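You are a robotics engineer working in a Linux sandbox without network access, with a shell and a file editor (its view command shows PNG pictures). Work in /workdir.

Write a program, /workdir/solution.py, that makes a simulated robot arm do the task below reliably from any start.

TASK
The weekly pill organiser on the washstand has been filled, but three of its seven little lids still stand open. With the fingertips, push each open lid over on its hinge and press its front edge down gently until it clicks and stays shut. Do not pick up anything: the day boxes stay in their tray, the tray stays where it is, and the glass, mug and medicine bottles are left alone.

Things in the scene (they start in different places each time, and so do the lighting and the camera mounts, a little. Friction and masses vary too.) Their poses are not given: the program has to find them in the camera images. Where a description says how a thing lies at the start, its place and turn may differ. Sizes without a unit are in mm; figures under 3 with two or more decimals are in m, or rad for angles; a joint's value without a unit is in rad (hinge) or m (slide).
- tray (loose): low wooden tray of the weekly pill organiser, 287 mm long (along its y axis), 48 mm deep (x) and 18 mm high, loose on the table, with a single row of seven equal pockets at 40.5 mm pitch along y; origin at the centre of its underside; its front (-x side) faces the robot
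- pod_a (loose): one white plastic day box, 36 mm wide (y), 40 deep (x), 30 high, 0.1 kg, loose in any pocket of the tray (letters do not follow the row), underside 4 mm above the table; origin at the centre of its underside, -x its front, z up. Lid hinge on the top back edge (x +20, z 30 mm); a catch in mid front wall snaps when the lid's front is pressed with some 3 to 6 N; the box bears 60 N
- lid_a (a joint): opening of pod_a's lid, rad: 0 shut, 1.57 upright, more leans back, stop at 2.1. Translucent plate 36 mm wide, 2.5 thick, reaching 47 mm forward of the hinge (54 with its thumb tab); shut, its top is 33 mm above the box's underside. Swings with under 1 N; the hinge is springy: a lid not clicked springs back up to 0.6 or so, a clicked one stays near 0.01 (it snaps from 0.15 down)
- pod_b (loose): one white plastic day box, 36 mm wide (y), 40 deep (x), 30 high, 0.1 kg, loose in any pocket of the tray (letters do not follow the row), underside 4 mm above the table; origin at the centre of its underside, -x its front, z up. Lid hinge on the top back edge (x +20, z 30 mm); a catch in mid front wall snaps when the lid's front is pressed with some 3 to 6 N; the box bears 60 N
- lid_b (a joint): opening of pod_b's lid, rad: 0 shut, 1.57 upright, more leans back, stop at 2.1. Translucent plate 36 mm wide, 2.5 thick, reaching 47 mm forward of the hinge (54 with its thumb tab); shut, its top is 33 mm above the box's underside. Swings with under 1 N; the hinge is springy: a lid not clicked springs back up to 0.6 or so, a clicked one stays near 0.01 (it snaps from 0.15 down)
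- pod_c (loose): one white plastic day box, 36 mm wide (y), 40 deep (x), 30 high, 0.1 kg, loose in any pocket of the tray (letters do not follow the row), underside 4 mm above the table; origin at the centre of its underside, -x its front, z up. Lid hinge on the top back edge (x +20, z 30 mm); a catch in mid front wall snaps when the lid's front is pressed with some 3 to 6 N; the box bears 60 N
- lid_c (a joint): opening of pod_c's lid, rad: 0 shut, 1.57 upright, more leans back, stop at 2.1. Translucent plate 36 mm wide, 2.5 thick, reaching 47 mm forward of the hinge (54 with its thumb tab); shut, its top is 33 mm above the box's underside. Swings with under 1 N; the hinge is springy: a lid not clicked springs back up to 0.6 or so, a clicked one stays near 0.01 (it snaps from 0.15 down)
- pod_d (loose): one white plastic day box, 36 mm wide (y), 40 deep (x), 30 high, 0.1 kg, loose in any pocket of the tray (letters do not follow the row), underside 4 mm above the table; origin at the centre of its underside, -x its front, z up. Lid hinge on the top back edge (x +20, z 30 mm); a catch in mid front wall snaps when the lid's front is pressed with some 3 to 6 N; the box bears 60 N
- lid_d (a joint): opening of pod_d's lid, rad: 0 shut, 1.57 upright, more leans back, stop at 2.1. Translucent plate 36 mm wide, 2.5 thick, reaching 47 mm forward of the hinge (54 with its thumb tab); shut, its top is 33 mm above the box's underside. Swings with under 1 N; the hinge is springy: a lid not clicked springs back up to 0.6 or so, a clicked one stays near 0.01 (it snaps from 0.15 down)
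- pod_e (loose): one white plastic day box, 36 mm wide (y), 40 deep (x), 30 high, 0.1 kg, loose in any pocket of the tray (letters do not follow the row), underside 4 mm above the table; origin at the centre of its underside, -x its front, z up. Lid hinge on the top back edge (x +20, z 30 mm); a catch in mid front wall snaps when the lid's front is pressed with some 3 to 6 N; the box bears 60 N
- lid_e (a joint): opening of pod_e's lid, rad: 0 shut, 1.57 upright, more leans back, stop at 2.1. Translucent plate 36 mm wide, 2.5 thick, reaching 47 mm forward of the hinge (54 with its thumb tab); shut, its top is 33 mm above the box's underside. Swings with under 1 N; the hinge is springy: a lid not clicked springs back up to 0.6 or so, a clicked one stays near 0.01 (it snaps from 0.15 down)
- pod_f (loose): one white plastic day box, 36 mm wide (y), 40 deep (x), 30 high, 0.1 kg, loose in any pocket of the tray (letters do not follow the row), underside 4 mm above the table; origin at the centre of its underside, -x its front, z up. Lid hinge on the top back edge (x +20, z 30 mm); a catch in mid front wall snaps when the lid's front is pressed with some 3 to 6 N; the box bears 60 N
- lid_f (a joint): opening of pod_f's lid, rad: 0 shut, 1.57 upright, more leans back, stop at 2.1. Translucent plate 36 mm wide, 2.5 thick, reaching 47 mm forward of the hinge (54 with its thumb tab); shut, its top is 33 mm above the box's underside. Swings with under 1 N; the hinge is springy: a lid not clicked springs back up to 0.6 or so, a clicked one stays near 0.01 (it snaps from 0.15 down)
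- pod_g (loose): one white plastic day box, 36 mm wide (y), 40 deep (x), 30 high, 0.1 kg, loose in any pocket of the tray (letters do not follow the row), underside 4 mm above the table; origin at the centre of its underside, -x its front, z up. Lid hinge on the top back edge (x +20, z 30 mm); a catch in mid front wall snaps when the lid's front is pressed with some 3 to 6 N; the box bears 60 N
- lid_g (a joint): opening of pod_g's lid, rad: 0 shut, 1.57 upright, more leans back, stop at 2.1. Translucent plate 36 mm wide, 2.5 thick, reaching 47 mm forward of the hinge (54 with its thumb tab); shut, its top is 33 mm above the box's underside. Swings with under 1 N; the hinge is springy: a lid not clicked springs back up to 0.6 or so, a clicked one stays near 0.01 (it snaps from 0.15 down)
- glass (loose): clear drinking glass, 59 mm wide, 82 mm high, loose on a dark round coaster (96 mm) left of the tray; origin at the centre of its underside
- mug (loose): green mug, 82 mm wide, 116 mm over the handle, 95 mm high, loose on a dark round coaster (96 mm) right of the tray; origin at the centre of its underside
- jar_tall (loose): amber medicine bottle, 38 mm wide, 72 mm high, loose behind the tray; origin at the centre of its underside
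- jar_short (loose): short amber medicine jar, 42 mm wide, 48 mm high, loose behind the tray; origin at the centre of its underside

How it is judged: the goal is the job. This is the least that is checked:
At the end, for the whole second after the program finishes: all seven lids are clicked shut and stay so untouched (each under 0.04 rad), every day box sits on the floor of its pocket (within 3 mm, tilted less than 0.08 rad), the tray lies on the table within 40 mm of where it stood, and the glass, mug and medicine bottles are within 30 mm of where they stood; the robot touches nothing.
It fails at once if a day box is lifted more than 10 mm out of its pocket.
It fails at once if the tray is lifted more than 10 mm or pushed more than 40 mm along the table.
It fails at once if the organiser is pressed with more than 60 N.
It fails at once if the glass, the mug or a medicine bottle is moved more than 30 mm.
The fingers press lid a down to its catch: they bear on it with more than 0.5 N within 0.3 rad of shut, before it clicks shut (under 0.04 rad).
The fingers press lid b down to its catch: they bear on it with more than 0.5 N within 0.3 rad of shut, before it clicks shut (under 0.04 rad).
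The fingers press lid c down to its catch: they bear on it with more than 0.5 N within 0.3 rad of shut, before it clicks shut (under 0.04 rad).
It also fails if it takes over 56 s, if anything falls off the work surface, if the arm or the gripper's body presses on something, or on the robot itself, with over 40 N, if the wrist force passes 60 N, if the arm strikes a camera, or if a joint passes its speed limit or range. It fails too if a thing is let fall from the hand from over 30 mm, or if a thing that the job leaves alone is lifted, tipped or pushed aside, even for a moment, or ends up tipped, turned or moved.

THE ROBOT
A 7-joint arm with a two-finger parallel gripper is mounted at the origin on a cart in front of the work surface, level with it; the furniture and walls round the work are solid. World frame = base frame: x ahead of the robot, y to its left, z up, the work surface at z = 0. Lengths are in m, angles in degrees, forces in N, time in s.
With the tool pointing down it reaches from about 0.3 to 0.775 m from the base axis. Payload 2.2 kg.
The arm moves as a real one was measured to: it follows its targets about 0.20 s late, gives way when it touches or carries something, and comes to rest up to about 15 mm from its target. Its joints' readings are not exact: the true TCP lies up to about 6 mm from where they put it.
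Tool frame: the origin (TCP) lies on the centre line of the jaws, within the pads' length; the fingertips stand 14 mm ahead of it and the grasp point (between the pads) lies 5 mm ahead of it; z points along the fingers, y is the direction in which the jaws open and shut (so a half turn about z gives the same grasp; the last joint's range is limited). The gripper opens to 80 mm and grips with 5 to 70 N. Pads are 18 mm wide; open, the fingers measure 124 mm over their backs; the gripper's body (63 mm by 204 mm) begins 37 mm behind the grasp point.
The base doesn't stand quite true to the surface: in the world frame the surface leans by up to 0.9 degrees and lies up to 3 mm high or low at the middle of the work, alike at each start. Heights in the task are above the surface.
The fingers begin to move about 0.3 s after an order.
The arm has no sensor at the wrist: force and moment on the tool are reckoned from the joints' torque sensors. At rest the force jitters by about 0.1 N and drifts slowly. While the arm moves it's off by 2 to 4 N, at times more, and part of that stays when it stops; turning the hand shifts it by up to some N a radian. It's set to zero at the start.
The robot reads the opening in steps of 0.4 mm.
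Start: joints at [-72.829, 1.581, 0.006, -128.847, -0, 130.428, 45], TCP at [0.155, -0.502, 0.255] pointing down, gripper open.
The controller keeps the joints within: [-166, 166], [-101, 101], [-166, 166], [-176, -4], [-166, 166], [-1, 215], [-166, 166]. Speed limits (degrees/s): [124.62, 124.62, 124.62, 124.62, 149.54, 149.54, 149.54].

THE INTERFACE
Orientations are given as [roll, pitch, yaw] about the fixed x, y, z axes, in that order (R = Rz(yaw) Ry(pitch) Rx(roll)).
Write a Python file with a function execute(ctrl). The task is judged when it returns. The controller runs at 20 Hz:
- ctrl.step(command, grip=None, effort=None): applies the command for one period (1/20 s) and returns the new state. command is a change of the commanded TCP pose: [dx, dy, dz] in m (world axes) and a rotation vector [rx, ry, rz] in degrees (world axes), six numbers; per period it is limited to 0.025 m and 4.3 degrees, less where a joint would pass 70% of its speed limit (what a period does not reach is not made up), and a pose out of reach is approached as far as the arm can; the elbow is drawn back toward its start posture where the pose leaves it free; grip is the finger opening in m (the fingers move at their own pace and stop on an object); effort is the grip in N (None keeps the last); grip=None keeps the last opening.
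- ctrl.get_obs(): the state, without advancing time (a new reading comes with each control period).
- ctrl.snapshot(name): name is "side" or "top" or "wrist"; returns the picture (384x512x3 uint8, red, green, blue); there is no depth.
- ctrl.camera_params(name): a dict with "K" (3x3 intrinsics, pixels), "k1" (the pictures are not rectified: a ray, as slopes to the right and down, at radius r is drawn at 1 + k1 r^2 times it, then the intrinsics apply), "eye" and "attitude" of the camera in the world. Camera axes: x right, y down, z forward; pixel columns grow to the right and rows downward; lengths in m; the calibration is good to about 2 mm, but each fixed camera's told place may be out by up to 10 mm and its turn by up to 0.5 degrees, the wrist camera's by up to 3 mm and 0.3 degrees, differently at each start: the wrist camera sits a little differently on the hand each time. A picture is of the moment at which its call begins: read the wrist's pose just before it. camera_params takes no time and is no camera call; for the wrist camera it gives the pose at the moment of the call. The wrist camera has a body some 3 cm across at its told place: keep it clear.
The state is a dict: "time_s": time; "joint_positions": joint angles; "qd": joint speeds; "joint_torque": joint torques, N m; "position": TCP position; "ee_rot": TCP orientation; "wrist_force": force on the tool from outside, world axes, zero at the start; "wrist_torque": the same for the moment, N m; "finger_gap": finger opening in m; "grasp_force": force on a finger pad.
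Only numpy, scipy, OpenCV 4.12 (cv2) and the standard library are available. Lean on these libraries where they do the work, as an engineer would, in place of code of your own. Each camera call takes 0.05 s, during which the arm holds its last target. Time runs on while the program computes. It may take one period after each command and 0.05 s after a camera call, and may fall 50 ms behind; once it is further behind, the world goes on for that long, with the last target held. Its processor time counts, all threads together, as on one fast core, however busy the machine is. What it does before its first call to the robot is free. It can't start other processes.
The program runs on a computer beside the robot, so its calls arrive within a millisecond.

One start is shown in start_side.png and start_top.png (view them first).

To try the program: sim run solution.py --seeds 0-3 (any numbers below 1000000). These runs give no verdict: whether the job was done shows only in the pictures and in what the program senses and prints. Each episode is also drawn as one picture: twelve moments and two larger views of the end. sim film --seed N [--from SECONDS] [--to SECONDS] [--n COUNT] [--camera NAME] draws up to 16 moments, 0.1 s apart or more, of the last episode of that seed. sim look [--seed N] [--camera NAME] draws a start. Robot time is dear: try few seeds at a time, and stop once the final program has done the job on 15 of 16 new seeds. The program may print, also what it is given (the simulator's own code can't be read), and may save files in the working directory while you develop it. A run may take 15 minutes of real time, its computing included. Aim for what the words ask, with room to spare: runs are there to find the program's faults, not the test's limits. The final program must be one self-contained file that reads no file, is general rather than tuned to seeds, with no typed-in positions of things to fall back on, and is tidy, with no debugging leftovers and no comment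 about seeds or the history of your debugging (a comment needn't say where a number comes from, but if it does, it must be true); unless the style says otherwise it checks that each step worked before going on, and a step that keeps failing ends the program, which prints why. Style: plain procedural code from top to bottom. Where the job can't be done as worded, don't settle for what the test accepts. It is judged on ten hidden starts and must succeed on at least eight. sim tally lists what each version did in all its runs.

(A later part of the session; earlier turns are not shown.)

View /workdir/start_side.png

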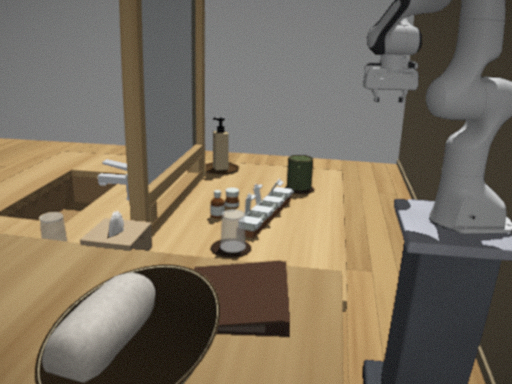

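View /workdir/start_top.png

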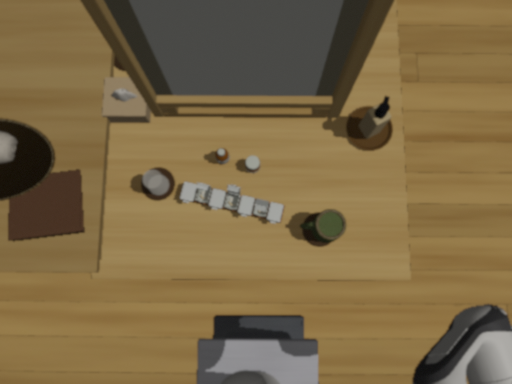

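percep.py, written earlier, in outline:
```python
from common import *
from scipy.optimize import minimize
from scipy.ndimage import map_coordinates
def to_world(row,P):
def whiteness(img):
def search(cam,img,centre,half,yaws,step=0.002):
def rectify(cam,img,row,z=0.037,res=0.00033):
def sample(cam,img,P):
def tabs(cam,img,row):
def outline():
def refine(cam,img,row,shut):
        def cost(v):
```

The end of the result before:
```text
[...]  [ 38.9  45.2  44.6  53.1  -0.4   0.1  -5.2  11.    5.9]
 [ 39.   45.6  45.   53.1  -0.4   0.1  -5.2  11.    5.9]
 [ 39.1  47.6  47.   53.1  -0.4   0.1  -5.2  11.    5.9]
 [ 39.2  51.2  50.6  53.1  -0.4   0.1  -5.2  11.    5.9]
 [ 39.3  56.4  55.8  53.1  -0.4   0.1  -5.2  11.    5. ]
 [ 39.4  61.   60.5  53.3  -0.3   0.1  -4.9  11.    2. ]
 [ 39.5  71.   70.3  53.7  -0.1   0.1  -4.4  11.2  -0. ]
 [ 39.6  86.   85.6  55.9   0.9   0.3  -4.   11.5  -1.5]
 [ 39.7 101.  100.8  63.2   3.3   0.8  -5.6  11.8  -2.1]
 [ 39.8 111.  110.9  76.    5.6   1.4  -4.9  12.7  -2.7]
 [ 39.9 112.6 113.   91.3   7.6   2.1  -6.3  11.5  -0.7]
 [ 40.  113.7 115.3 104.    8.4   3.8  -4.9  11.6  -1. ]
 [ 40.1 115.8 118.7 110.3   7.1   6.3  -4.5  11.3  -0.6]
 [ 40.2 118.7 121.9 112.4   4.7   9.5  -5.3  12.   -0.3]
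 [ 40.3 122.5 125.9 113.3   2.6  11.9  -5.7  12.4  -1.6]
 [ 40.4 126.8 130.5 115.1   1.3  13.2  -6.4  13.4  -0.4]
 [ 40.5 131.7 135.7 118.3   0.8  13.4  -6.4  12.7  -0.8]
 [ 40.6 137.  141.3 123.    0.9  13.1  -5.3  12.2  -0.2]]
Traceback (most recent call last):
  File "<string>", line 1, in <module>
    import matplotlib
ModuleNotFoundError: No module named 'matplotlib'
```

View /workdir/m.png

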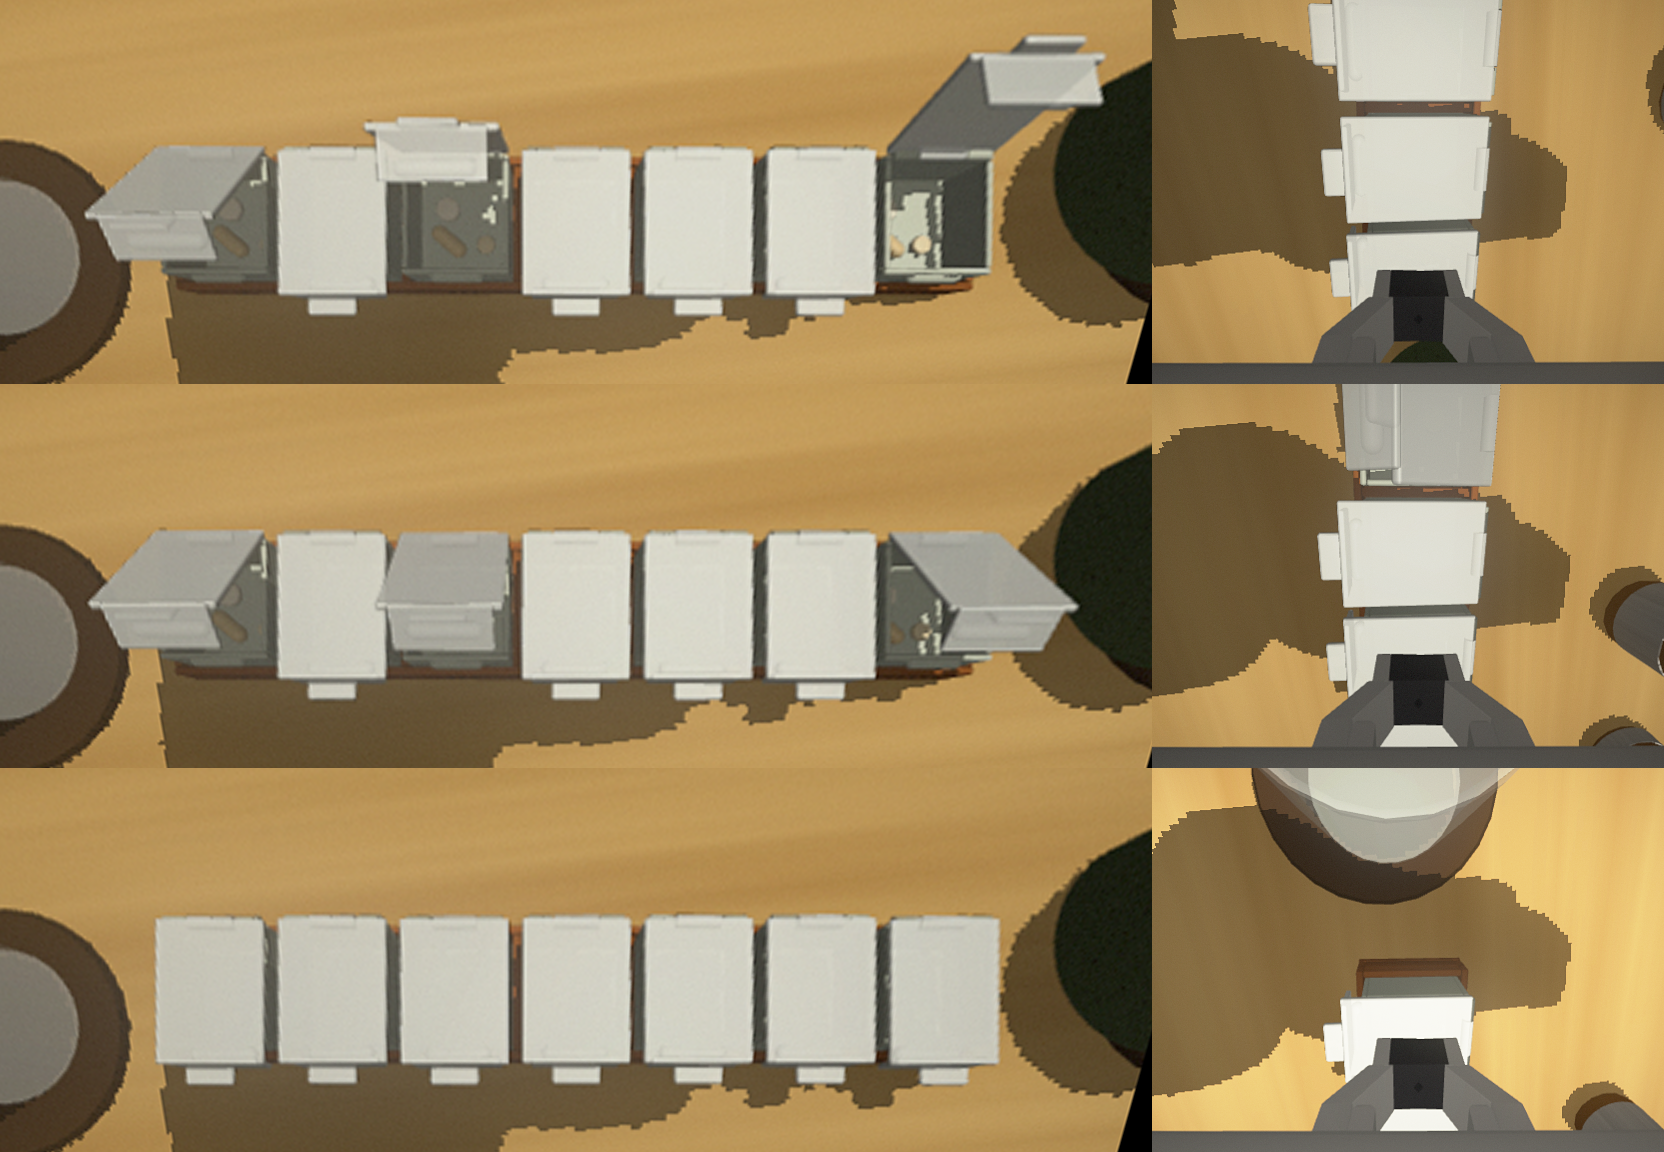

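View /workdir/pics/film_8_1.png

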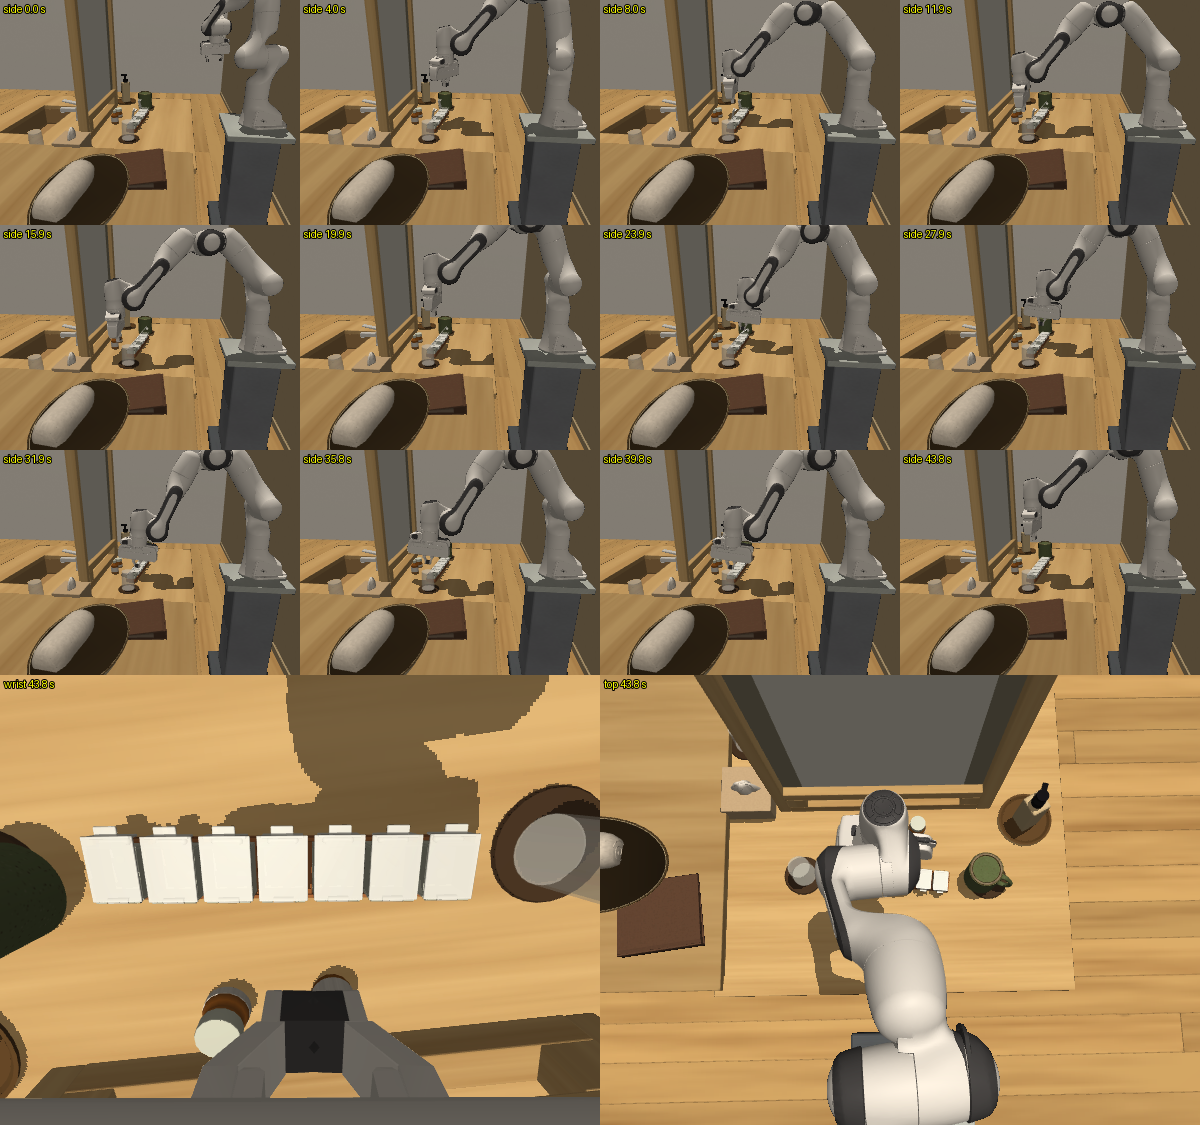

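```bash
cd /workdir; cat > solution.py <<'E'
"""Shut the open lids of the weekly pill organiser with the closed fingertips.

The top camera finds the row of day boxes roughly; the wrist camera then measures
its pose and the opening of every lid. The lids are shut in two passes:

1. Fold: each open lid is pushed over from behind. The hand stays above the mug
   and the glass, and lies parallel to the mirror.
2. Press: the hand is turned across the row, where it fits between mug and glass,
   and presses the front of each lid down until the catch gives way.

Each pass is checked with the wrist camera and repeated where it did not work.

A "row" is [x, y, z, yaw] of the tray's origin. In the row's own frame x points to
the back, y runs along the row and z is the height above the table.
"""
import cv2
import numpy as np
from scipy.ndimage import map_coordinates
from scipy.optimize import minimize
from scipy.spatial.transform import Rotation

# Organiser (m)
PITCH = 0.0405
POCKETS = (np.arange(7) - 3) * PITCH
HINGE_X, HINGE_Z = 0.020, 0.034
LID_LENGTH, TAB_LENGTH, LID_HALF_WIDTH, LID_THICKNESS = 0.047, 0.054, 0.018, 0.003
LID_TOP = HINGE_Z + LID_THICKNESS
LID_STOP = 2.1                  # rad

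# Closed fingertips in the tool frame (m)
TIP_AHEAD, TIP_HALF_X, TIP_HALF_Y = 0.014, 0.009, 0.015

# Folding and pressing
TRAVEL_HEIGHT = 0.105           # fingertips clear an upright lid
FOLD_HEIGHT = 0.068             # the gripper's body clears the mug
FOLDED = 1.0                    # rad: up to this opening a lid can be pressed from above
PRESS_RADIUS = 0.038            # from the hinge: just inside the front wall, so the box does not tip
PRESS_TILT = 6.0                # degrees: presses with the front edge, lifts the hand over the bottles
PRESS_SPEED = 0.014             # m/s
CATCH_FORCE, MAX_FORCE = 2.0, 11.0
CLICK_TRAVEL = 0.004

# Timing (s)
PERIOD = 0.05
LAG_STEPS = 5
TIME_LIMIT, FOLD_TIME, PRESS_TIME, TURN_TIME = 55.0, 4.5, 6.0, 2.8
ATTEMPTS = 3


# ---------------------------------------------------------------- geometry

def rotation(rpy):
    return Rotation.from_euler("xyz", rpy, degrees=True)


def to_world(row, points):
    return row[:3] + np.asarray(points) @ Rotation.from_euler("z", row[3]).as_matrix().T


def lid_point(angle, radius, y, lift=LID_THICKNESS):
    """Point of a lid in the row frame: radius along the lid, lift above its underside."""
    x = HINGE_X - radius * np.cos(angle) + lift * np.sin(angle)
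    z = HINGE_Z + radius * np.sin(angle) + lift * np.cos(angle)
    return np.stack(np.broadcast_arrays(x, y, z), axis=-1)


def project(camera, points):
    local = (points - camera["eye"]) @ rotation(camera["attitude"]).as_matrix()
    slope = local[..., :2] / local[..., 2:]
    slope = slope * (1 + camera["k1"] * (slope ** 2).sum(axis=-1, keepdims=True))
    return slope * np.diag(camera["K"])[:2] + camera["K"][:2, 2]


# ---------------------------------------------------------------- vision

def pixels(image, uv):
    return map_coordinates(image, [uv[..., 1], uv[..., 0]], order=1, mode="nearest")


def whiteness(picture):
    """1 on white plastic, lit or shaded; 0 on wood and other coloured or black things."""
    low, high = picture.min(axis=2).astype(np.float32), picture.max(axis=2).astype(np.float32)
    return np.clip((low / (high + 1) - 0.65) / 0.15, 0, 1) * np.clip((high - 25) / 25, 0, 1)


def plan_view(camera, image, row, xs, ys):
    """The image resampled on the plane of the shut lids, over xs by ys in the row frame."""
    grid = np.stack(np.broadcast_arrays(xs[:, None], ys[None, :], LID_TOP), axis=-1)
    uv = project(camera, to_world(row, grid)).astype(np.float32)
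    return cv2.remap(image, uv, None, cv2.INTER_LINEAR)


def contrast(view, inside, outside):
    """At every place in the view: the mean under one mask less the mean under the other."""
    kernel = (inside / inside.sum() - outside / outside.sum()).astype(np.float32)
    return cv2.filter2D(view, -1, kernel, borderType=cv2.BORDER_CONSTANT)


def find_row_roughly(camera, picture):
    """Search the arm's reach for a white bar the size of the row. Returns (row, score)."""
    step = 0.002
    xs, ys = np.arange(0.3, 0.8, step), np.arange(-0.4, 0.4, step)
    view = plan_view(camera, whiteness(picture), np.zeros(4), xs, ys)
    dx, dy = np.mgrid[-85:86, -85:86] * step
    best_row, best_score = None, -np.inf
    for yaw in np.radians(np.arange(-60, 61, 2)):
        across = abs(dx * np.cos(yaw) + dy * np.sin(yaw))
        along = abs(dy * np.cos(yaw) - dx * np.sin(yaw))
        bar = (across < 0.023) & (along < 0.141)
        score = contrast(view, bar, (across < 0.040) & (along < 0.158) & ~bar)
        i, j = np.unravel_index(score.argmax(), score.shape)
        if score[i, j] > best_score:
            best_row, best_score = np.array([xs[i], ys[j], 0.0, yaw]), score[i, j]
    return best_row, best_score


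def match_boxes(camera, picture, guess):
    """Match seven box fronts, shut or open, near the guess. Returns (row, worst box's score)."""
    cells = 27                  # per pocket
    step = PITCH / cells
    xs, ys = np.arange(-60, 61) * step, np.arange(-140, 141) * step
    x, y = np.mgrid[-30:31, -14:15] * step
    y = abs(y)
    shut_white = (x > -0.026) & (x < -0.022) & (y < 0.016) | (x > -0.033) & (x < -0.026) & (y < 0.007)
    shut_wood = (x > -0.035) & (x < -0.028) & (y > 0.010) | (x > -0.039) & (x < -0.035)
    open_white = (x > -0.020) & (x < -0.014) & (y < 0.017)
    open_wood = (x > -0.033) & (x < -0.024) & (y < 0.018)
    white = whiteness(picture)
    best_row, best_scores = None, np.full(7, -np.inf)
    for turn in np.radians(np.arange(-7, 8)):
        row = guess + [0, 0, 0, turn]
        view = plan_view(camera, white, row, xs, ys)
        box = np.maximum(contrast(view, shut_white, shut_wood), contrast(view, open_white, open_wood))
        scores = np.stack([np.roll(box, -k * cells, axis=1) for k in range(-3, 4)])
        total = scores.sum(axis=0) * (abs(xs) < 0.045)[:, None] * (abs(ys) < 0.060)
        i, j = np.unravel_index(total.argmax(), total.shape)
        if total[i, j] > best_scores.sum():
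            best_row, best_scores = np.r_[to_world(row, [xs[i], ys[j], 0]), row[3]], scores[:, i, j]
    return best_row, best_scores.min()


def shut_lids(camera, picture, row):
    """A lid is shut when its thumb tab shows white out over the wood in front of the box."""
    radius, y = np.meshgrid(np.linspace(0.049, 0.052, 4), np.linspace(-0.004, 0.004, 4))
    tabs = lid_point(0.0, radius.ravel(), POCKETS[:, None] + y.ravel())
    return pixels(whiteness(picture), project(camera, to_world(row, tabs))).mean(axis=1) > 0.6


def fit_row(camera, picture, row, shut):
    """Refine the row, height included, on the outlines of the shut lids. Returns (row, contrast)."""
    front, tab = HINGE_X - LID_LENGTH, HINGE_X - TAB_LENGTH
    outline = [(front, s * y, LID_TOP, -1, 0, 0) for y in (0.011, 0.0135, 0.016) for s in (-1, 1)]
    outline += [(tab, y, LID_TOP, -1, 0, 0) for y in (-0.005, 0, 0.005)]
    outline += [(HINGE_X + 0.001, y, LID_TOP, 1, 0, 0) for y in np.linspace(-0.015, 0.015, 7)]
    outline += [(x, s * LID_HALF_WIDTH, LID_TOP, 0, s, 0)
                for x in np.linspace(-0.025, 0.015, 9) for s in (-1, 1)]
    points, normals = np.hsplit(np.array(outline), 2)
    points = points + np.outer(POCKETS[shut], [0, 1, 0])[:, None]
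    unit = np.array([0.001, 0.001, 0.002, 0.008])
    options = {"initial_simplex": 1.5 * np.eye(5, 4, -1), "xatol": 0.05, "fatol": 1e-3}
    for blur, gap in ((2.0, 0.002), (0.7, 0.0007)):
        blue = cv2.GaussianBlur(picture[..., 2].astype(np.float32), (0, 0), blur)
        pairs = np.stack([points - gap * normals, points + gap * normals])

        def cost(change):
            inner, outer = pixels(blue, project(camera, to_world(row + change * unit, pairs)))
            return -np.mean((inner - outer) / (inner + outer + 10))

        result = minimize(cost, np.zeros(4), method="Nelder-Mead", options=options)
        row = row + result.x * unit
    return row, -result.fun


def lid_opening(camera, picture, row, y):
    """Opening of the unshut lid at y: the angle at which its edges best meet the picture's."""
    angles = np.arange(0.4, LID_STOP + 0.01, 0.02)[:, None]
    lip_radius, lip_half_width, lip_lift = 0.044, 0.015, -0.011
    edges = []
    for side in (-1, 1):
        edges.append(lid_point(angles, np.linspace(0.012, LID_LENGTH, 12), y + side * LID_HALF_WIDTH))
        edges.append(lid_point(angles, lip_radius, y + side * lip_half_width, np.linspace(-0.003, lip_lift, 12)))
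    across = np.linspace(-1, 1, 12)
    edges.append(lid_point(angles, LID_LENGTH, y + across * LID_HALF_WIDTH, 0.001))
    edges.append(lid_point(angles, lip_radius, y + across * lip_half_width, lip_lift))
    uv = project(camera, to_world(row, np.stack(edges)))
    tangent = uv[:, :, -1:] - uv[:, :, :1]
    normal = tangent[..., ::-1] * [1, -1] / (np.linalg.norm(tangent, axis=-1, keepdims=True) + 1e-6)
    blue = np.log(cv2.GaussianBlur(picture[..., 2].astype(np.float32), (0, 0), 0.6) + 20)
    steps = abs(pixels(blue, uv + normal) - pixels(blue, uv - normal))
    support = np.sqrt(np.minimum(steps, 0.3)).mean(axis=(0, 2))
    return float(angles[support.argmax(), 0])


# ---------------------------------------------------------------- motion

def start_arm(ctrl):
    """The motion state: wanted pose, its recent past, and the trim that takes out the arm's sag."""
    state = ctrl.get_obs()
    position, rpy = np.array(state["position"]), np.array(state["ee_rot"])
    rpy[0] %= 360
    return {"position": position, "rpy": rpy, "sent": position, "trim": np.zeros(3),
            "past": [position] * LAG_STEPS}


def step_to(ctrl, arm, position, rpy, trimming=True):
    """One control period with the fingers shut. The trim is learnt while the arm is slow and free."""
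    target = position + arm["trim"]
    turn = (rotation(rpy) * rotation(arm["rpy"]).inv()).as_rotvec(degrees=True)
    state = ctrl.step(np.r_[target - arm["sent"], turn], grip=0.0, effort=20)
    arm.update(position=position, rpy=rpy, sent=target, past=arm["past"][1:] + [position])
    if trimming:
        gain = 0.12 / (1 + (np.linalg.norm(position - arm["past"][0]) / 0.01) ** 2)
        arm["trim"] = np.clip(arm["trim"] + gain * (arm["past"][0] - state["position"]), -0.018, 0.018)
    return state


def move(ctrl, arm, waypoints, rpy, speed, ramp=0.3, trimming=True):
    """Follow a polyline with a trapezoidal speed profile while turning to rpy."""
    path = np.vstack([arm["position"], waypoints])
    distance = np.r_[0, np.cumsum(np.linalg.norm(np.diff(path, axis=0), axis=1) + 1e-9)]
    start, turn = arm["rpy"], np.asarray(rpy) - arm["rpy"]
    count = int(np.ceil((max(distance[-1] / speed, np.linalg.norm(turn) / 78) + ramp) / PERIOD))
    times = (np.arange(count) + 0.5) * PERIOD
    pace = np.minimum(np.minimum(times, times[::-1]), ramp)
    for share in np.cumsum(pace) / pace.sum():
        position = np.array([np.interp(share * distance[-1], distance, axis) for axis in path.T])
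        step_to(ctrl, arm, position, start + share * turn, trimming)


def arrive(ctrl, arm, tolerance, speed=np.inf):
    """Wait up to a second for the TCP to come within tolerance and slow down. True if it did."""
    last = ctrl.get_obs()["position"]
    for _ in range(20):
        now = step_to(ctrl, arm, arm["position"], arm["rpy"])["position"]
        if np.linalg.norm(now - arm["position"]) < tolerance and np.linalg.norm(now - last) < speed * PERIOD:
            return True
        last = now
    return False


def rise(ctrl, arm, height):
    move(ctrl, arm, np.r_[arm["position"][:2], height], arm["rpy"], 0.15, ramp=0.2, trimming=False)


def facing(position, yaw):
    """Tool down at this yaw, or as near to it as the last joint's range allows at this position."""
    return np.array([180, 0, min(yaw, 200 + np.degrees(np.arctan2(position[1], position[0])))])


def time_for(ctrl, seconds):
    return ctrl.get_obs()["time_s"] + seconds < TIME_LIMIT


# ---------------------------------------------------------------- the steps of the job

def look(ctrl, arm, row):
    """Bring the wrist camera over the front of the row. Returns (camera, picture)."""
    position = to_world(row, [0.026, 0, 0.19])
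    move(ctrl, arm, position, facing(position, 180 + np.degrees(row[3])), 0.25, ramp=0.45)
    arrive(ctrl, arm, 0.008, speed=0.012)
    return ctrl.camera_params("wrist"), ctrl.snapshot("wrist")


def survey(ctrl, arm, row, search=False):
    """Measure the row and its lids. Returns (row, {pocket: opening} of unshut lids) or None."""
    for _ in range(ATTEMPTS):
        camera, picture = look(ctrl, arm, row)
        match = 1.0
        if search:
            row, match = match_boxes(camera, picture, row)
        shut = shut_lids(camera, picture, row)
        if match > 0.5 and shut.sum() >= 4:
            fitted, sharpness = fit_row(camera, picture, row, shut)
            if sharpness > 0.13 and abs(fitted[2]) < 0.015:
                unshut = np.flatnonzero(~shut_lids(camera, picture, fitted))
                return fitted, {int(k): lid_opening(camera, picture, fitted, POCKETS[k]) for k in unshut}
        search = True
        if not time_for(ctrl, 1.5):
            break
    return None


def fold_lid(ctrl, arm, row, y):
    """Lower the fingertips behind the lid at y and draw them forward over it."""
    rpy = facing(to_world(row, [0, y, 0]), 180)
    skew = np.radians(rpy[2]) - row[3]
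    lead = TIP_HALF_X * abs(np.cos(skew)) + TIP_HALF_Y * abs(np.sin(skew))
    behind = lid_point(LID_STOP, TAB_LENGTH, y)[0] + 0.008
    ahead = HINGE_X - LID_LENGTH

    def tcp(x, height):
        return to_world(row, [x + lead, y, height + TIP_AHEAD])

    move(ctrl, arm, tcp(behind, TRAVEL_HEIGHT), rpy, 0.22)
    if not arrive(ctrl, arm, 0.005):
        return "the hand did not get above the lid"
    move(ctrl, arm, tcp(behind, FOLD_HEIGHT), rpy, 0.12, ramp=0.2)
    lowered = arrive(ctrl, arm, 0.005)
    if lowered:
        move(ctrl, arm, tcp(ahead, FOLD_HEIGHT - 0.002), rpy, 0.09, ramp=0.2)
        arrive(ctrl, arm, 0.007)
    rise(ctrl, arm, tcp(ahead, TRAVEL_HEIGHT)[2])
    return "pushed over" if lowered else "the fingers did not get down behind the lid"


def press_attitude(row):
    return np.array([180 - PRESS_TILT, 0, 90 + np.degrees(row[3])])


def press_lid(ctrl, arm, row, y):
    """Lead the folded lid at y round its hinge, then press until it clicks or the force is up."""
    rpy = press_attitude(row)
    front_edge = rotation(rpy).apply([0, -TIP_HALF_Y, TIP_AHEAD])
    arc = to_world(row, lid_point(np.linspace(FOLDED, 0.32, 8), PRESS_RADIUS, y)) - front_edge
    seat = to_world(row, lid_point(0.0, PRESS_RADIUS, y)) - front_edge
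    above = np.r_[arc[0, :2], seat[2] + 0.055]

    move(ctrl, arm, above, rpy, 0.22)
    if not arrive(ctrl, arm, 0.006):
        return "the hand did not get above the lid"
    move(ctrl, arm, np.vstack([arc, np.r_[seat[:2], arc[-1, 2]]]), rpy, 0.06, ramp=0.25)
    if not arrive(ctrl, arm, 0.004):
        rise(ctrl, arm, above[2])
        return "the lid did not swing down"

    # The catch stops the fingers while the force builds; the click lets them drop further.
    forces = [ctrl.get_obs()["wrist_force"][2]]
    heights = [ctrl.get_obs()["position"][2]] * 4
    catch_height, outcome = None, "met no resistance"
    while arm["position"][2] > seat[2] - 0.028:
        state = step_to(ctrl, arm, arm["position"] - [0, 0, PRESS_SPEED * PERIOD], rpy, trimming=False)
        forces.append(state["wrist_force"][2])
        heights.append(state["position"][2])
        force = np.median(forces[-3:]) - np.median(forces[:5])
        if catch_height is None and force > CATCH_FORCE and heights[-4] - heights[-1] < 0.0004:
            catch_height = heights[-1]
        if catch_height is not None and heights[-1] < catch_height - CLICK_TRAVEL:
            outcome = "clicked"
            break
        if force > MAX_FORCE:
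            outcome = "pressed to the force limit, no click felt"
            break
    for _ in range(4):
        step_to(ctrl, arm, arm["position"], rpy, trimming=False)
    rise(ctrl, arm, above[2])
    return outcome


def execute(ctrl):
    arm = start_arm(ctrl)

    # Find the organiser.
    for _ in range(ATTEMPTS):
        row, score = find_row_roughly(ctrl.camera_params("top"), ctrl.snapshot("top"))
        if score > 0.4:
            break
    else:
        print("Stopped: the top camera does not show the organiser.")
        return
    seen = survey(ctrl, arm, row, search=True)

    # Fold the lids that stand up, then press those that are folded, looking after each pass.
    folds = presses = 0
    while seen is not None:
        row, openings = seen
        print("Open lids (pocket: rad):", {k: round(angle, 2) for k, angle in openings.items()})
        if not openings:
            print("Done: all seven lids are shut.")
            return
        standing = [k for k, angle in openings.items() if angle > FOLDED or folds == 0]
        if (folds if standing else presses) == ATTEMPTS:
            print(f"Stopped: lids still {'standing' if standing else 'open'} after {ATTEMPTS} tries.")
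            return
        if not time_for(ctrl, FOLD_TIME * len(standing) + PRESS_TIME + 2 * TURN_TIME):
            print("Stopped: lids are still open and there is no time for another try.")
            return
        if standing:
            folds += 1
            for k in standing:
                print(f"Fold {k}:", fold_lid(ctrl, arm, row, POCKETS[k]))
        else:
            presses += 1
            first = POCKETS[min(openings)]
            move(ctrl, arm, to_world(row, [0, first, 0.13]), press_attitude(row), 0.25, ramp=0.4)
            for k in openings:
                if time_for(ctrl, PRESS_TIME + TURN_TIME):
                    print(f"Press {k}:", press_lid(ctrl, arm, row, POCKETS[k]))
        seen = survey(ctrl, arm, row)
    print("Stopped: the wrist camera cannot make out the row of day boxes.")
E
cat > v5.py <<'E'
import pickle,glob,time,sys
import numpy as np,cv2
import solution as S
from percep import rectify
np.set_printoptions(precision=4,suppress=True)
T=[]
def show(c,im,row,op):
    r=im.copy(); r=cv2.resize(r,None,fx=2,fy=2,interpolation=cv2.INTER_CUBIC)
    for k,a in op.items():
        y=S.POCKETS[k]
        P=S.lid_point(a,np.array([0,.047,.047,0]),y+np.array([-1,-1,1,1])*.018)
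        Q=S.lid_point(a,.044,y+np.array([-1,-1,1,1])*.015,np.array([0,-.011,-.011,0]))
        for X,col in((P,(255,0,0)),(Q,(0,0,255))):
            cv2.polylines(r,[np.round((S.project(c,S.to_world(row,X))*2+.5)*8).astype(np.int32)],False,col,1,cv2.LINE_AA,3)
    v=int(S.project(c,S.to_world(row,[0,0,.037]))[1]*2)
    T.append(r[v-110:v+130,60:-60])
for f in sorted(glob.glob('d/a??.pkl'))+['d/b00.pkl']:
    D=pickle.load(open(f,'rb'))
    g,s=S.find_row_roughly(*D['top'])
    for n,(o,c,im) in enumerate(D['shots'][:2]):
        row,m=S.match_boxes(c,im,g); sh=S.shut_lids(c,im,row); r2,q=S.fit_row(c,im,row,sh)
        op={int(k):round(S.lid_opening(c,im,r2,S.POCKETS[k]),2) for k in np.flatnonzero(~sh)}
        print(round(s,2),g,round(m,2),row,r2,round(q,2),op); show(c,im,r2,op)
cv2.imwrite('m.png',np.vstack(T)[...,::-1])
E
python3 v5.py
```

View /workdir/m.png

```text
0.79 [0.53   0.108  0.     0.3491] 0.87 [0.53   0.1033 0.     0.3316] [ 0.53    0.1037 -0.0008  0.3364] 0.33 {1: 0.4, 5: 0.44, 6: 0.52}
0.76 [ 0.436  -0.094   0.     -0.1745] 0.95 [ 0.442  -0.0876  0.     -0.2094] [ 0.443  -0.0872 -0.0005 -0.1988] 0.26 {1: 0.48, 3: 0.72, 6: 0.5}
0.84 [ 0.524  -0.058   0.     -0.6632] 0.99 [ 0.5322 -0.0549  0.     -0.6632] [ 0.5324 -0.0547  0.0017 -0.6654] 0.32 {4: 0.7, 5: 0.52, 6: 0.74}
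0.81 [0.522  0.014  0.     0.1047] 0.97 [0.5386 0.0137 0.     0.0698] [0.5397 0.0129 0.0002 0.0624] 0.31 {0: 0.44, 1: 0.46, 4: 0.44}
0.77 [ 0.58    0.04    0.     -0.1047] 0.94 [ 0.5959  0.0214  0.     -0.1222] [ 0.5964  0.0207  0.002  -0.1136] 0.3 {0: 0.46, 4: 1.36, 6: 0.86}
0.77 [ 0.58    0.04    0.     -0.1047] 0.94 [ 0.5957  0.0199  0.     -0.1222] [ 0.5962  0.0207  0.0023 -0.1144] 0.3 {0: 0.84, 4: 0.72, 6: 0.82}
```

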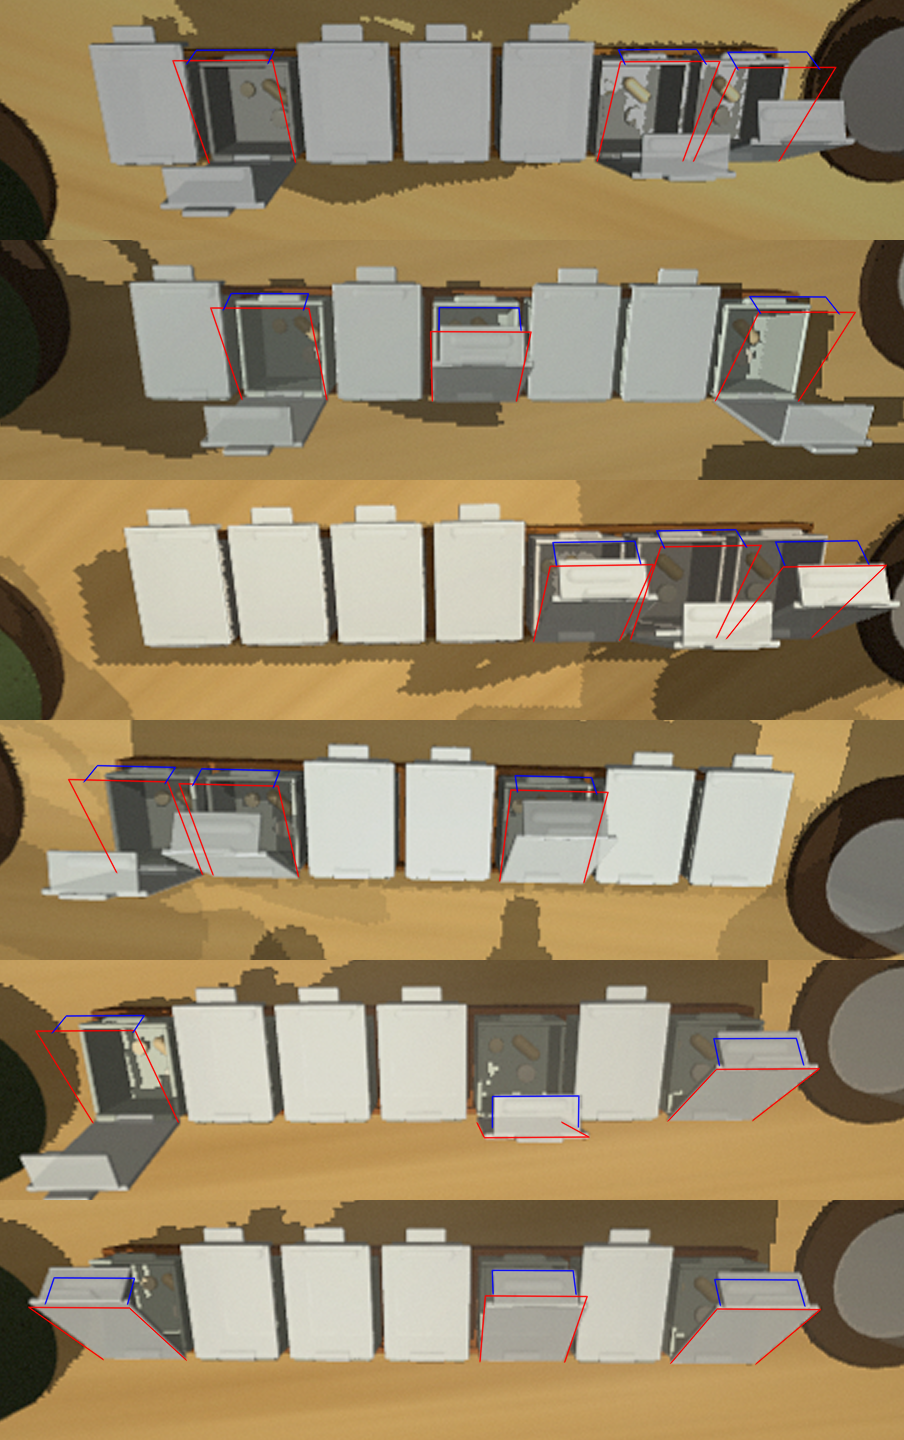

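```bash
cd /workdir; python3 - <<'E'
s=open('solution.py').read()
s=s.replace("lip_radius, lip_half_width, lip_lift = 0.044, 0.015, -0.011","lip_radius, lip_half_width, lip_lift = LIP")
s=s.replace("LID_STOP = 2.1 ","LIP=(0.045,0.016,-0.014)\nLID_STOP = 2.1 ")
s=s.replace("""    steps = abs(pixels(blue, uv + normal) - pixels(blue, uv - normal))
    support = np.sqrt(np.minimum(steps, 0.3)).mean(axis=(0, 2))
""","""    steps = abs(pixels(blue, uv + normal) - pixels(blue, uv - normal))
    support = np.log(np.minimum(steps, 0.3) + 0.01).mean(axis=(0, 2))
    lid_opening.s=support
""").replace("0.01, 0.02)[:, None]","0.01, 0.01)[:, None]")
open('solution.py','w').write(s)
E
cat > v6.py <<'E'
import pickle,glob,itertools
import numpy as np,cv2
import solution as S
C=[]
for f in sorted(glob.glob('d/a??.pkl'))+['d/b00.pkl']:
    D=pickle.load(open(f,'rb')); g,s=S.find_row_roughly(*D['top'])
    for n,(o,c,im) in enumerate(D['shots'][:2]):
        row,m=S.match_boxes(c,im,g); sh=S.shut_lids(c,im,row); r2,q=S.fit_row(c,im,row,sh)
        C+=[(c,im,r2,S.POCKETS[k]) for k in np.flatnonzero(~sh)]
R=[]
for L in itertools.product((.043,.0445,.046),(.015,.016,.017),(-.012,-.013,-.014,-.015,-.016)):
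    S.LIP=L; a=[];t=0
    for x in C: a.append(round(S.lid_opening(*x),2)); t+=S.lid_opening.s.max()
    R.append((round(t/len(C),3),L,a))
for r in sorted(R)[::-1][:8]: print(r)
E
python3 v6.py
```

```text
(np.float32(-1.809), (0.046, 0.015, -0.013), [1.66, 1.44, 1.18, 1.66, 1.03, 1.63, 1.0, 1.38, 1.09, 1.41, 1.09, 0.91, 1.82, 1.4, 0.88, 0.81, 0.82, 0.83])
(np.float32(-1.826), (0.046, 0.015, -0.014), [1.68, 1.46, 1.18, 1.66, 1.05, 1.63, 1.0, 1.38, 1.12, 1.45, 1.09, 0.91, 1.84, 1.42, 0.88, 0.84, 0.82, 0.83])
(np.float32(-1.871), (0.046, 0.015, -0.012), [1.64, 1.42, 1.18, 1.64, 1.01, 1.62, 0.99, 1.35, 1.08, 1.4, 1.08, 0.9, 1.8, 1.38, 0.86, 0.8, 0.81, 0.82])
(np.float32(-1.903), (0.046, 0.015, -0.015), [1.66, 1.47, 1.22, 1.69, 1.05, 1.67, 1.02, 1.39, 1.12, 1.46, 1.13, 0.92, 1.85, 1.43, 0.88, 0.84, 0.85, 0.83])
(np.float32(-1.96), (0.046, 0.016, -0.013), [1.66, 0.4, 1.18, 0.47, 1.03, 1.63, 1.0, 1.38, 1.08, 1.4, 1.08, 0.91, 1.8, 1.4, 0.86, 0.81, 0.82, 0.83])
(np.float32(-1.987), (0.046, 0.016, -0.014), [1.66, 0.48, 1.18, 0.47, 1.04, 1.63, 1.02, 1.39, 1.09, 1.45, 1.09, 0.92, 1.82, 1.43, 0.87, 0.84, 0.82, 0.83])
(np.float32(-2.005), (0.046, 0.016, -0.012), [1.63, 0.4, 1.18, 0.4, 1.01, 1.62, 0.99, 1.35, 1.07, 1.4, 1.08, 0.9, 1.8, 1.37, 0.86, 0.8, 0.81, 0.82])
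(np.float32(-2.006), (0.046, 0.015, -0.016), [1.68, 0.55, 1.23, 1.7, 1.06, 1.67, 1.05, 1.42, 1.12, 1.46, 1.08, 0.43, 1.85, 1.44, 0.86, 0.85, 0.86, 0.82])
```

```bash
cd /workdir; sed -i 's/(.043,.0445,.046),(.015,.016,.017),(-.012,-.013,-.014,-.015,-.016)/(.045,.046,.047,.048),(.014,.0145,.015,.0155),(-.013,-.0135)/' v6.py; python3 v6.py; sed -i 's/^LIP=.*/LIP=(0.046,0.015,-0.0135)/' solution.py; sed -i 's/Q=S.lid_point(a,.044/Q=S.lid_point(a,.046/; s/-.011,-.011/-.0135,-.0135/' v5.py; python3 v5.py >/dev/null
```

View /workdir/m.png

```text
(np.float32(-1.7), (0.047, 0.015, -0.013), [1.66, 1.44, 1.18, 1.65, 1.04, 1.63, 1.0, 1.38, 1.09, 1.41, 1.09, 0.92, 1.8, 1.4, 0.88, 0.81, 0.82, 0.83])
(np.float32(-1.719), (0.047, 0.015, -0.0135), [1.66, 1.44, 1.18, 1.66, 1.04, 1.63, 1.0, 1.38, 1.09, 1.41, 1.09, 0.92, 1.8, 1.4, 0.88, 0.84, 0.82, 0.83])
(np.float32(-1.719), (0.047, 0.0145, -0.013), [1.66, 1.44, 1.18, 1.65, 1.04, 1.63, 1.0, 1.38, 1.09, 1.42, 1.09, 0.92, 1.81, 1.4, 0.88, 0.81, 0.82, 0.83])
(np.float32(-1.73), (0.047, 0.0145, -0.0135), [1.66, 1.44, 1.18, 1.66, 1.04, 1.63, 1.0, 1.38, 1.1, 1.43, 1.09, 0.92, 1.81, 1.4, 0.88, 0.84, 0.82, 0.83])
(np.float32(-1.741), (0.048, 0.015, -0.013), [1.63, 1.44, 1.18, 1.65, 1.04, 1.63, 1.0, 1.38, 1.08, 1.4, 1.09, 0.92, 1.8, 1.4, 0.88, 0.84, 0.82, 0.83])
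(np.float32(-1.744), (0.048, 0.0145, -0.013), [1.63, 1.44, 1.18, 1.65, 1.04, 1.63, 1.0, 1.38, 1.08, 1.4, 1.09, 0.92, 1.8, 1.4, 0.88, 0.84, 0.82, 0.83])
(np.float32(-1.767), (0.048, 0.015, -0.0135), [1.66, 1.44, 1.18, 1.65, 1.05, 1.63, 1.02, 1.38, 1.08, 1.41, 1.09, 0.92, 1.8, 1.4, 0.88, 0.84, 0.86, 0.85])
(np.float32(-1.772), (0.047, 0.0155, -0.013), [1.66, 1.44, 1.18, 1.65, 1.04, 1.63, 1.0, 1.37, 1.09, 1.4, 1.09, 0.92, 1.81, 1.4, 0.88, 0.81, 0.82, 0.83])
```

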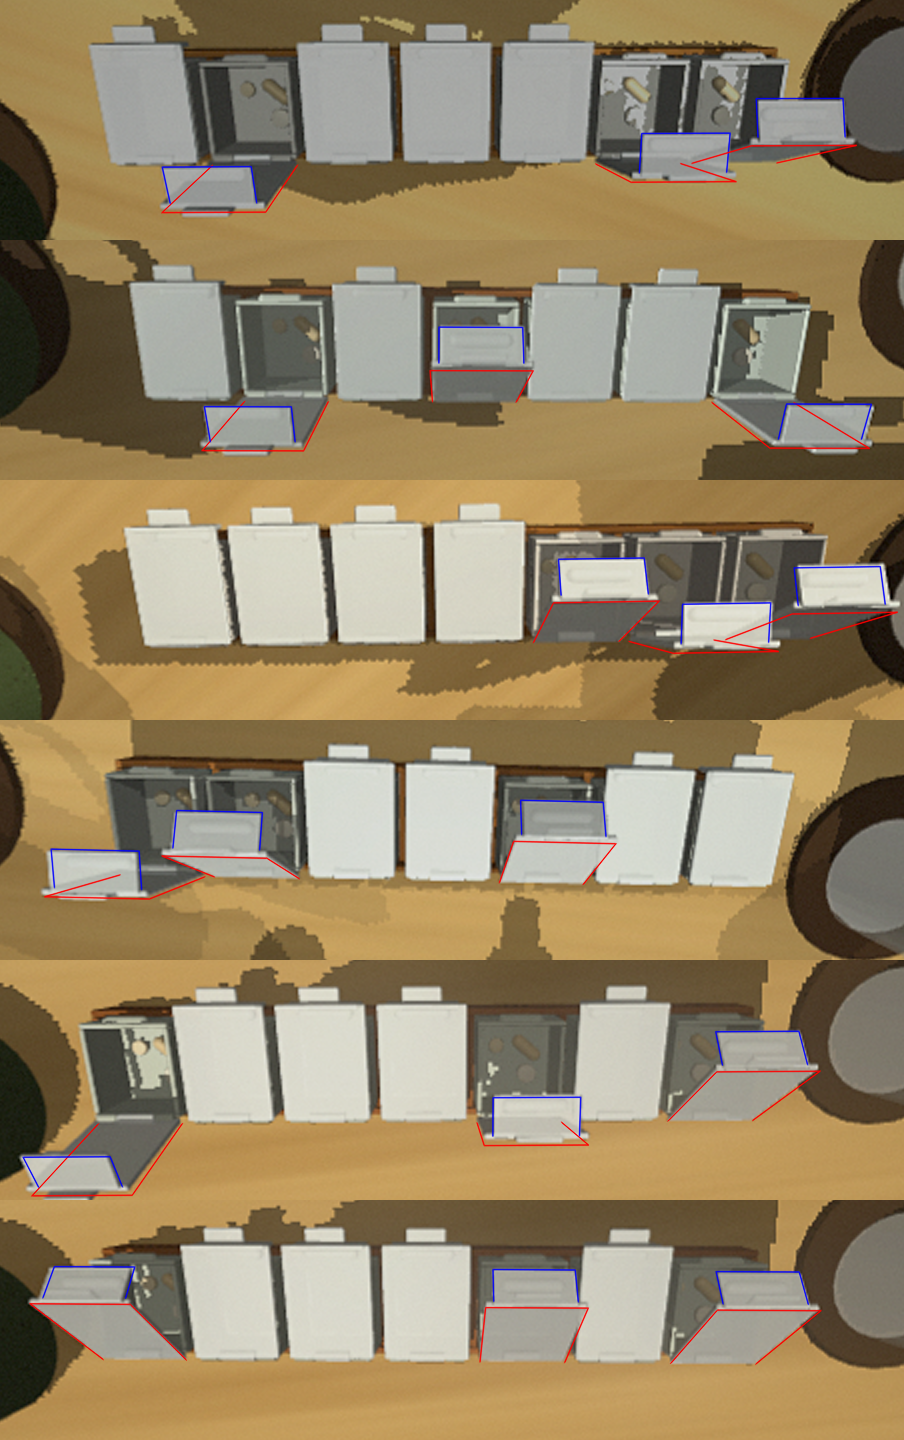

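```bash
cd /workdir; python3 - <<'E'
import re
s=open('solution.py').read()
s=s.replace("    lip_radius, lip_half_width, lip_lift = LIP\n","")
s=re.sub(r"LIP=.*\n","LIP_HALF_WIDTH, LIP_DEPTH = 0.015, 0.013    # the lip that hangs from the lid's front edge\n",s)
s=s.replace("    lid_opening.s=support\n","")
s=s.replace("lip_radius","LID_LENGTH").replace("lip_half_width","LIP_HALF_WIDTH").replace("np.linspace(-0.003, lip_lift, 12)","-np.linspace(0.003, LIP_DEPTH, 12)").replace("lip_lift","-LIP_DEPTH")
open('solution.py','w').write(s)
E
cat > wrap.txt <<'E'

import pickle
_execute=execute
class Proxy:
    def __init__(s,c): s.c=c; s.log=[]; s.shots=[]; s.marks=[]
    def step(s,*a,**k):
        o=s.c.step(*a,**k); s.log.append(np.r_[o['time_s'],o['position'],o['wrist_force'],o['joint_positions'],o['ee_rot']]); return o
    def get_obs(s): return s.c.get_obs()
    def camera_params(s,n): return s.c.camera_params(n)
    def snapshot(s,n):
        c=s.c.camera_params(n); im=s.c.snapshot(n); s.shots.append((n,c,im)); return im
_press=press_lid; _survey=survey; _rise=rise
def survey(ctrl,*a,**k):
    r=_survey(ctrl,*a,**k); ctrl.marks.append(('survey',r)); print('  t=%.1f'%ctrl.get_obs()['time_s'], r and np.round(r[0],4)); return r
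def press_lid(ctrl,arm,row,y):
    n=len(ctrl.log); r=_press(ctrl,arm,row,y); L=np.array(ctrl.log[n:]); i=L[:,3].argmin()
    seat=to_world(row,lid_point(0.0,PRESS_RADIUS,y))-rotation(press_attitude(row)).apply([0,-TIP_HALF_Y,TIP_AHEAD])
    return r+' t=%.1f dur=%.1f seat err %s'%(L[-1,0],L[-1,0]-L[0,0],np.round(1e3*(L[i,1:4]-seat),1))
def rise(ctrl,arm,h):
    if arm['rpy'][0]<179: ctrl.snapshot('wrist'); ctrl.marks.append(('press',None))
    _rise(ctrl,arm,h)
def execute(ctrl):
    p=Proxy(ctrl); _execute(p); r=p.marks[0][1][0]
    pickle.dump((np.array(p.log),p.shots,p.marks),open('d/r_%03d_%04d.pkl'%(r[0]*1000,r[1]*1000),'wb'))
E
cat solution.py wrap.txt > dev.py; sim run dev.py --seeds 23,27,20,37
```

```text
seed 23: ran (39.03 s, 0.17 s of it while the program computed)
  peaks (forces smoothed over 0.04 s; joint_speed as a share of its limit): {'wrist_N': 8.98, 'joint_speed': 0.59}
  printed:
      t=4.1 [ 0.5324 -0.0547  0.0016 -0.6652]
    Open lids (pocket: rad): {4: 1.0, 5: 1.37, 6: 1.08}
    Fold 4: pushed over
    Fold 5: pushed over
    Fold 6: pushed over
      t=16.9 [ 0.5324 -0.0544  0.0018 -0.6647]
    Open lids (pocket: rad): {4: 0.64, 5: 0.67, 6: 0.67}
    Press 4: clicked t=24.1 dur=5.6 seat err [-5.1  1.4 -3. ]
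    Press 5: clicked t=30.0 dur=5.8 seat err [-5.   1.  -2.6]
    Press 6: clicked t=35.8 dur=5.8 seat err [-5.   1.1 -2.1]
      t=37.7 [ 0.5323 -0.0543  0.0026 -0.6627]
    Open lids (pocket: rad): {}
    Done: all seven lids are shut.
seed 27: ran (39.43 s, 0.13 s of it while the program computed)
  peaks (forces smoothed over 0.04 s; joint_speed as a share of its limit): {'wrist_N': 7.37, 'joint_speed': 0.56}
  printed:
      t=4.2 [ 5.814e-01 -4.150e-02  4.000e-04 -4.178e-01]
    Open lids (pocket: rad): {0: 0.93, 1: 1.07, 5: 1.34}
    Fold 0: pushed over
    Fold 1: pushed over
    Fold 5: pushed over
      t=17.2 [ 0.5813 -0.0415  0.0008 -0.4193]
    Open lids (pocket: rad): {0: 0.62, 1: 0.61, 5: 0.61}
    Press 0: clicked t=24.5 dur=5.6 seat err [-5.3  1.9 -2.6]
    Press 1: clicked t=30.2 dur=5.6 seat err [-5.   2.  -2.3]
    Press 5: clicked t=36.3 dur=6.0 seat err [-4.8  0.3 -0.9]
      t=38.1 [ 5.815e-01 -4.130e-02 -3.000e-04 -4.186e-01]
    Open lids (pocket: rad): {}
    Done: all seven lids are shut.
seed 20: ran (38.27 s, 0.22 s of it while the program computed)
  peaks (forces smoothed over 0.04 s; joint_speed as a share of its limit): {'wrist_N': 8.54, 'joint_speed': 0.65}
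  printed:
      t=4.5 [ 0.4432 -0.0872 -0.0005 -0.2005]
    Open lids (pocket: rad): {1: 1.65, 3: 1.03, 6: 1.62}
    Fold 1: pushed over
    Fold 3: pushed over
    Fold 6: pushed over
      t=17.4 [ 0.443  -0.0868 -0.0005 -0.2007]
    Open lids (pocket: rad): {1: 0.62, 3: 0.62, 6: 0.61}
    Press 1: clicked t=24.4 dur=5.4 seat err [-4.7  1.6 -3.1]
    Press 3: clicked t=29.7 dur=5.2 seat err [-2.9  0.8 -2.7]
    Press 6: clicked t=35.1 dur=5.3 seat err [-3.1  0.1 -2.1]
      t=37.0 [ 0.443  -0.0869 -0.0005 -0.2002]
    Open lids (pocket: rad): {}
    Done: all seven lids are shut.
seed 37: ran (38.22 s, 0.22 s of it while the program computed)
  peaks (forces smoothed over 0.04 s; joint_speed as a share of its limit): {'wrist_N': 8.15, 'joint_speed': 0.58}
  printed:
      t=4.8 [ 0.53    0.1037 -0.0009  0.3353]
    Open lids (pocket: rad): {1: 1.66, 5: 1.43, 6: 1.18}
    Fold 1: pushed over
    Fold 5: pushed over
    Fold 6: pushed over
      t=18.1 [ 5.299e-01  1.035e-01 -3.000e-04  3.384e-01]
    Open lids (pocket: rad): {1: 0.59, 5: 0.61, 6: 0.63}
    Press 1: clicked t=24.9 dur=5.2 seat err [-5.  -0.9 -0.7]
    Press 5: clicked t=29.5 dur=4.6 seat err [-0.7 -1.5 -1.1]
    Press 6: clicked t=35.0 dur=5.4 seat err [-4.3 -1.7 -1.2]
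      t=36.9 [ 0.53    0.1036 -0.0018  0.3365]
    Open lids (pocket: rad): {}
    Done: all seven lids are shut.
seed 20 drawn, picture: /workdir/pics/film_12_20.png
seed 23 drawn, picture: /workdir/pics/film_12_23.png
seed 27 drawn, picture: /workdir/pics/film_12_27.png
seed 37 drawn, picture: /workdir/pics/film_12_37.png
4 run
```

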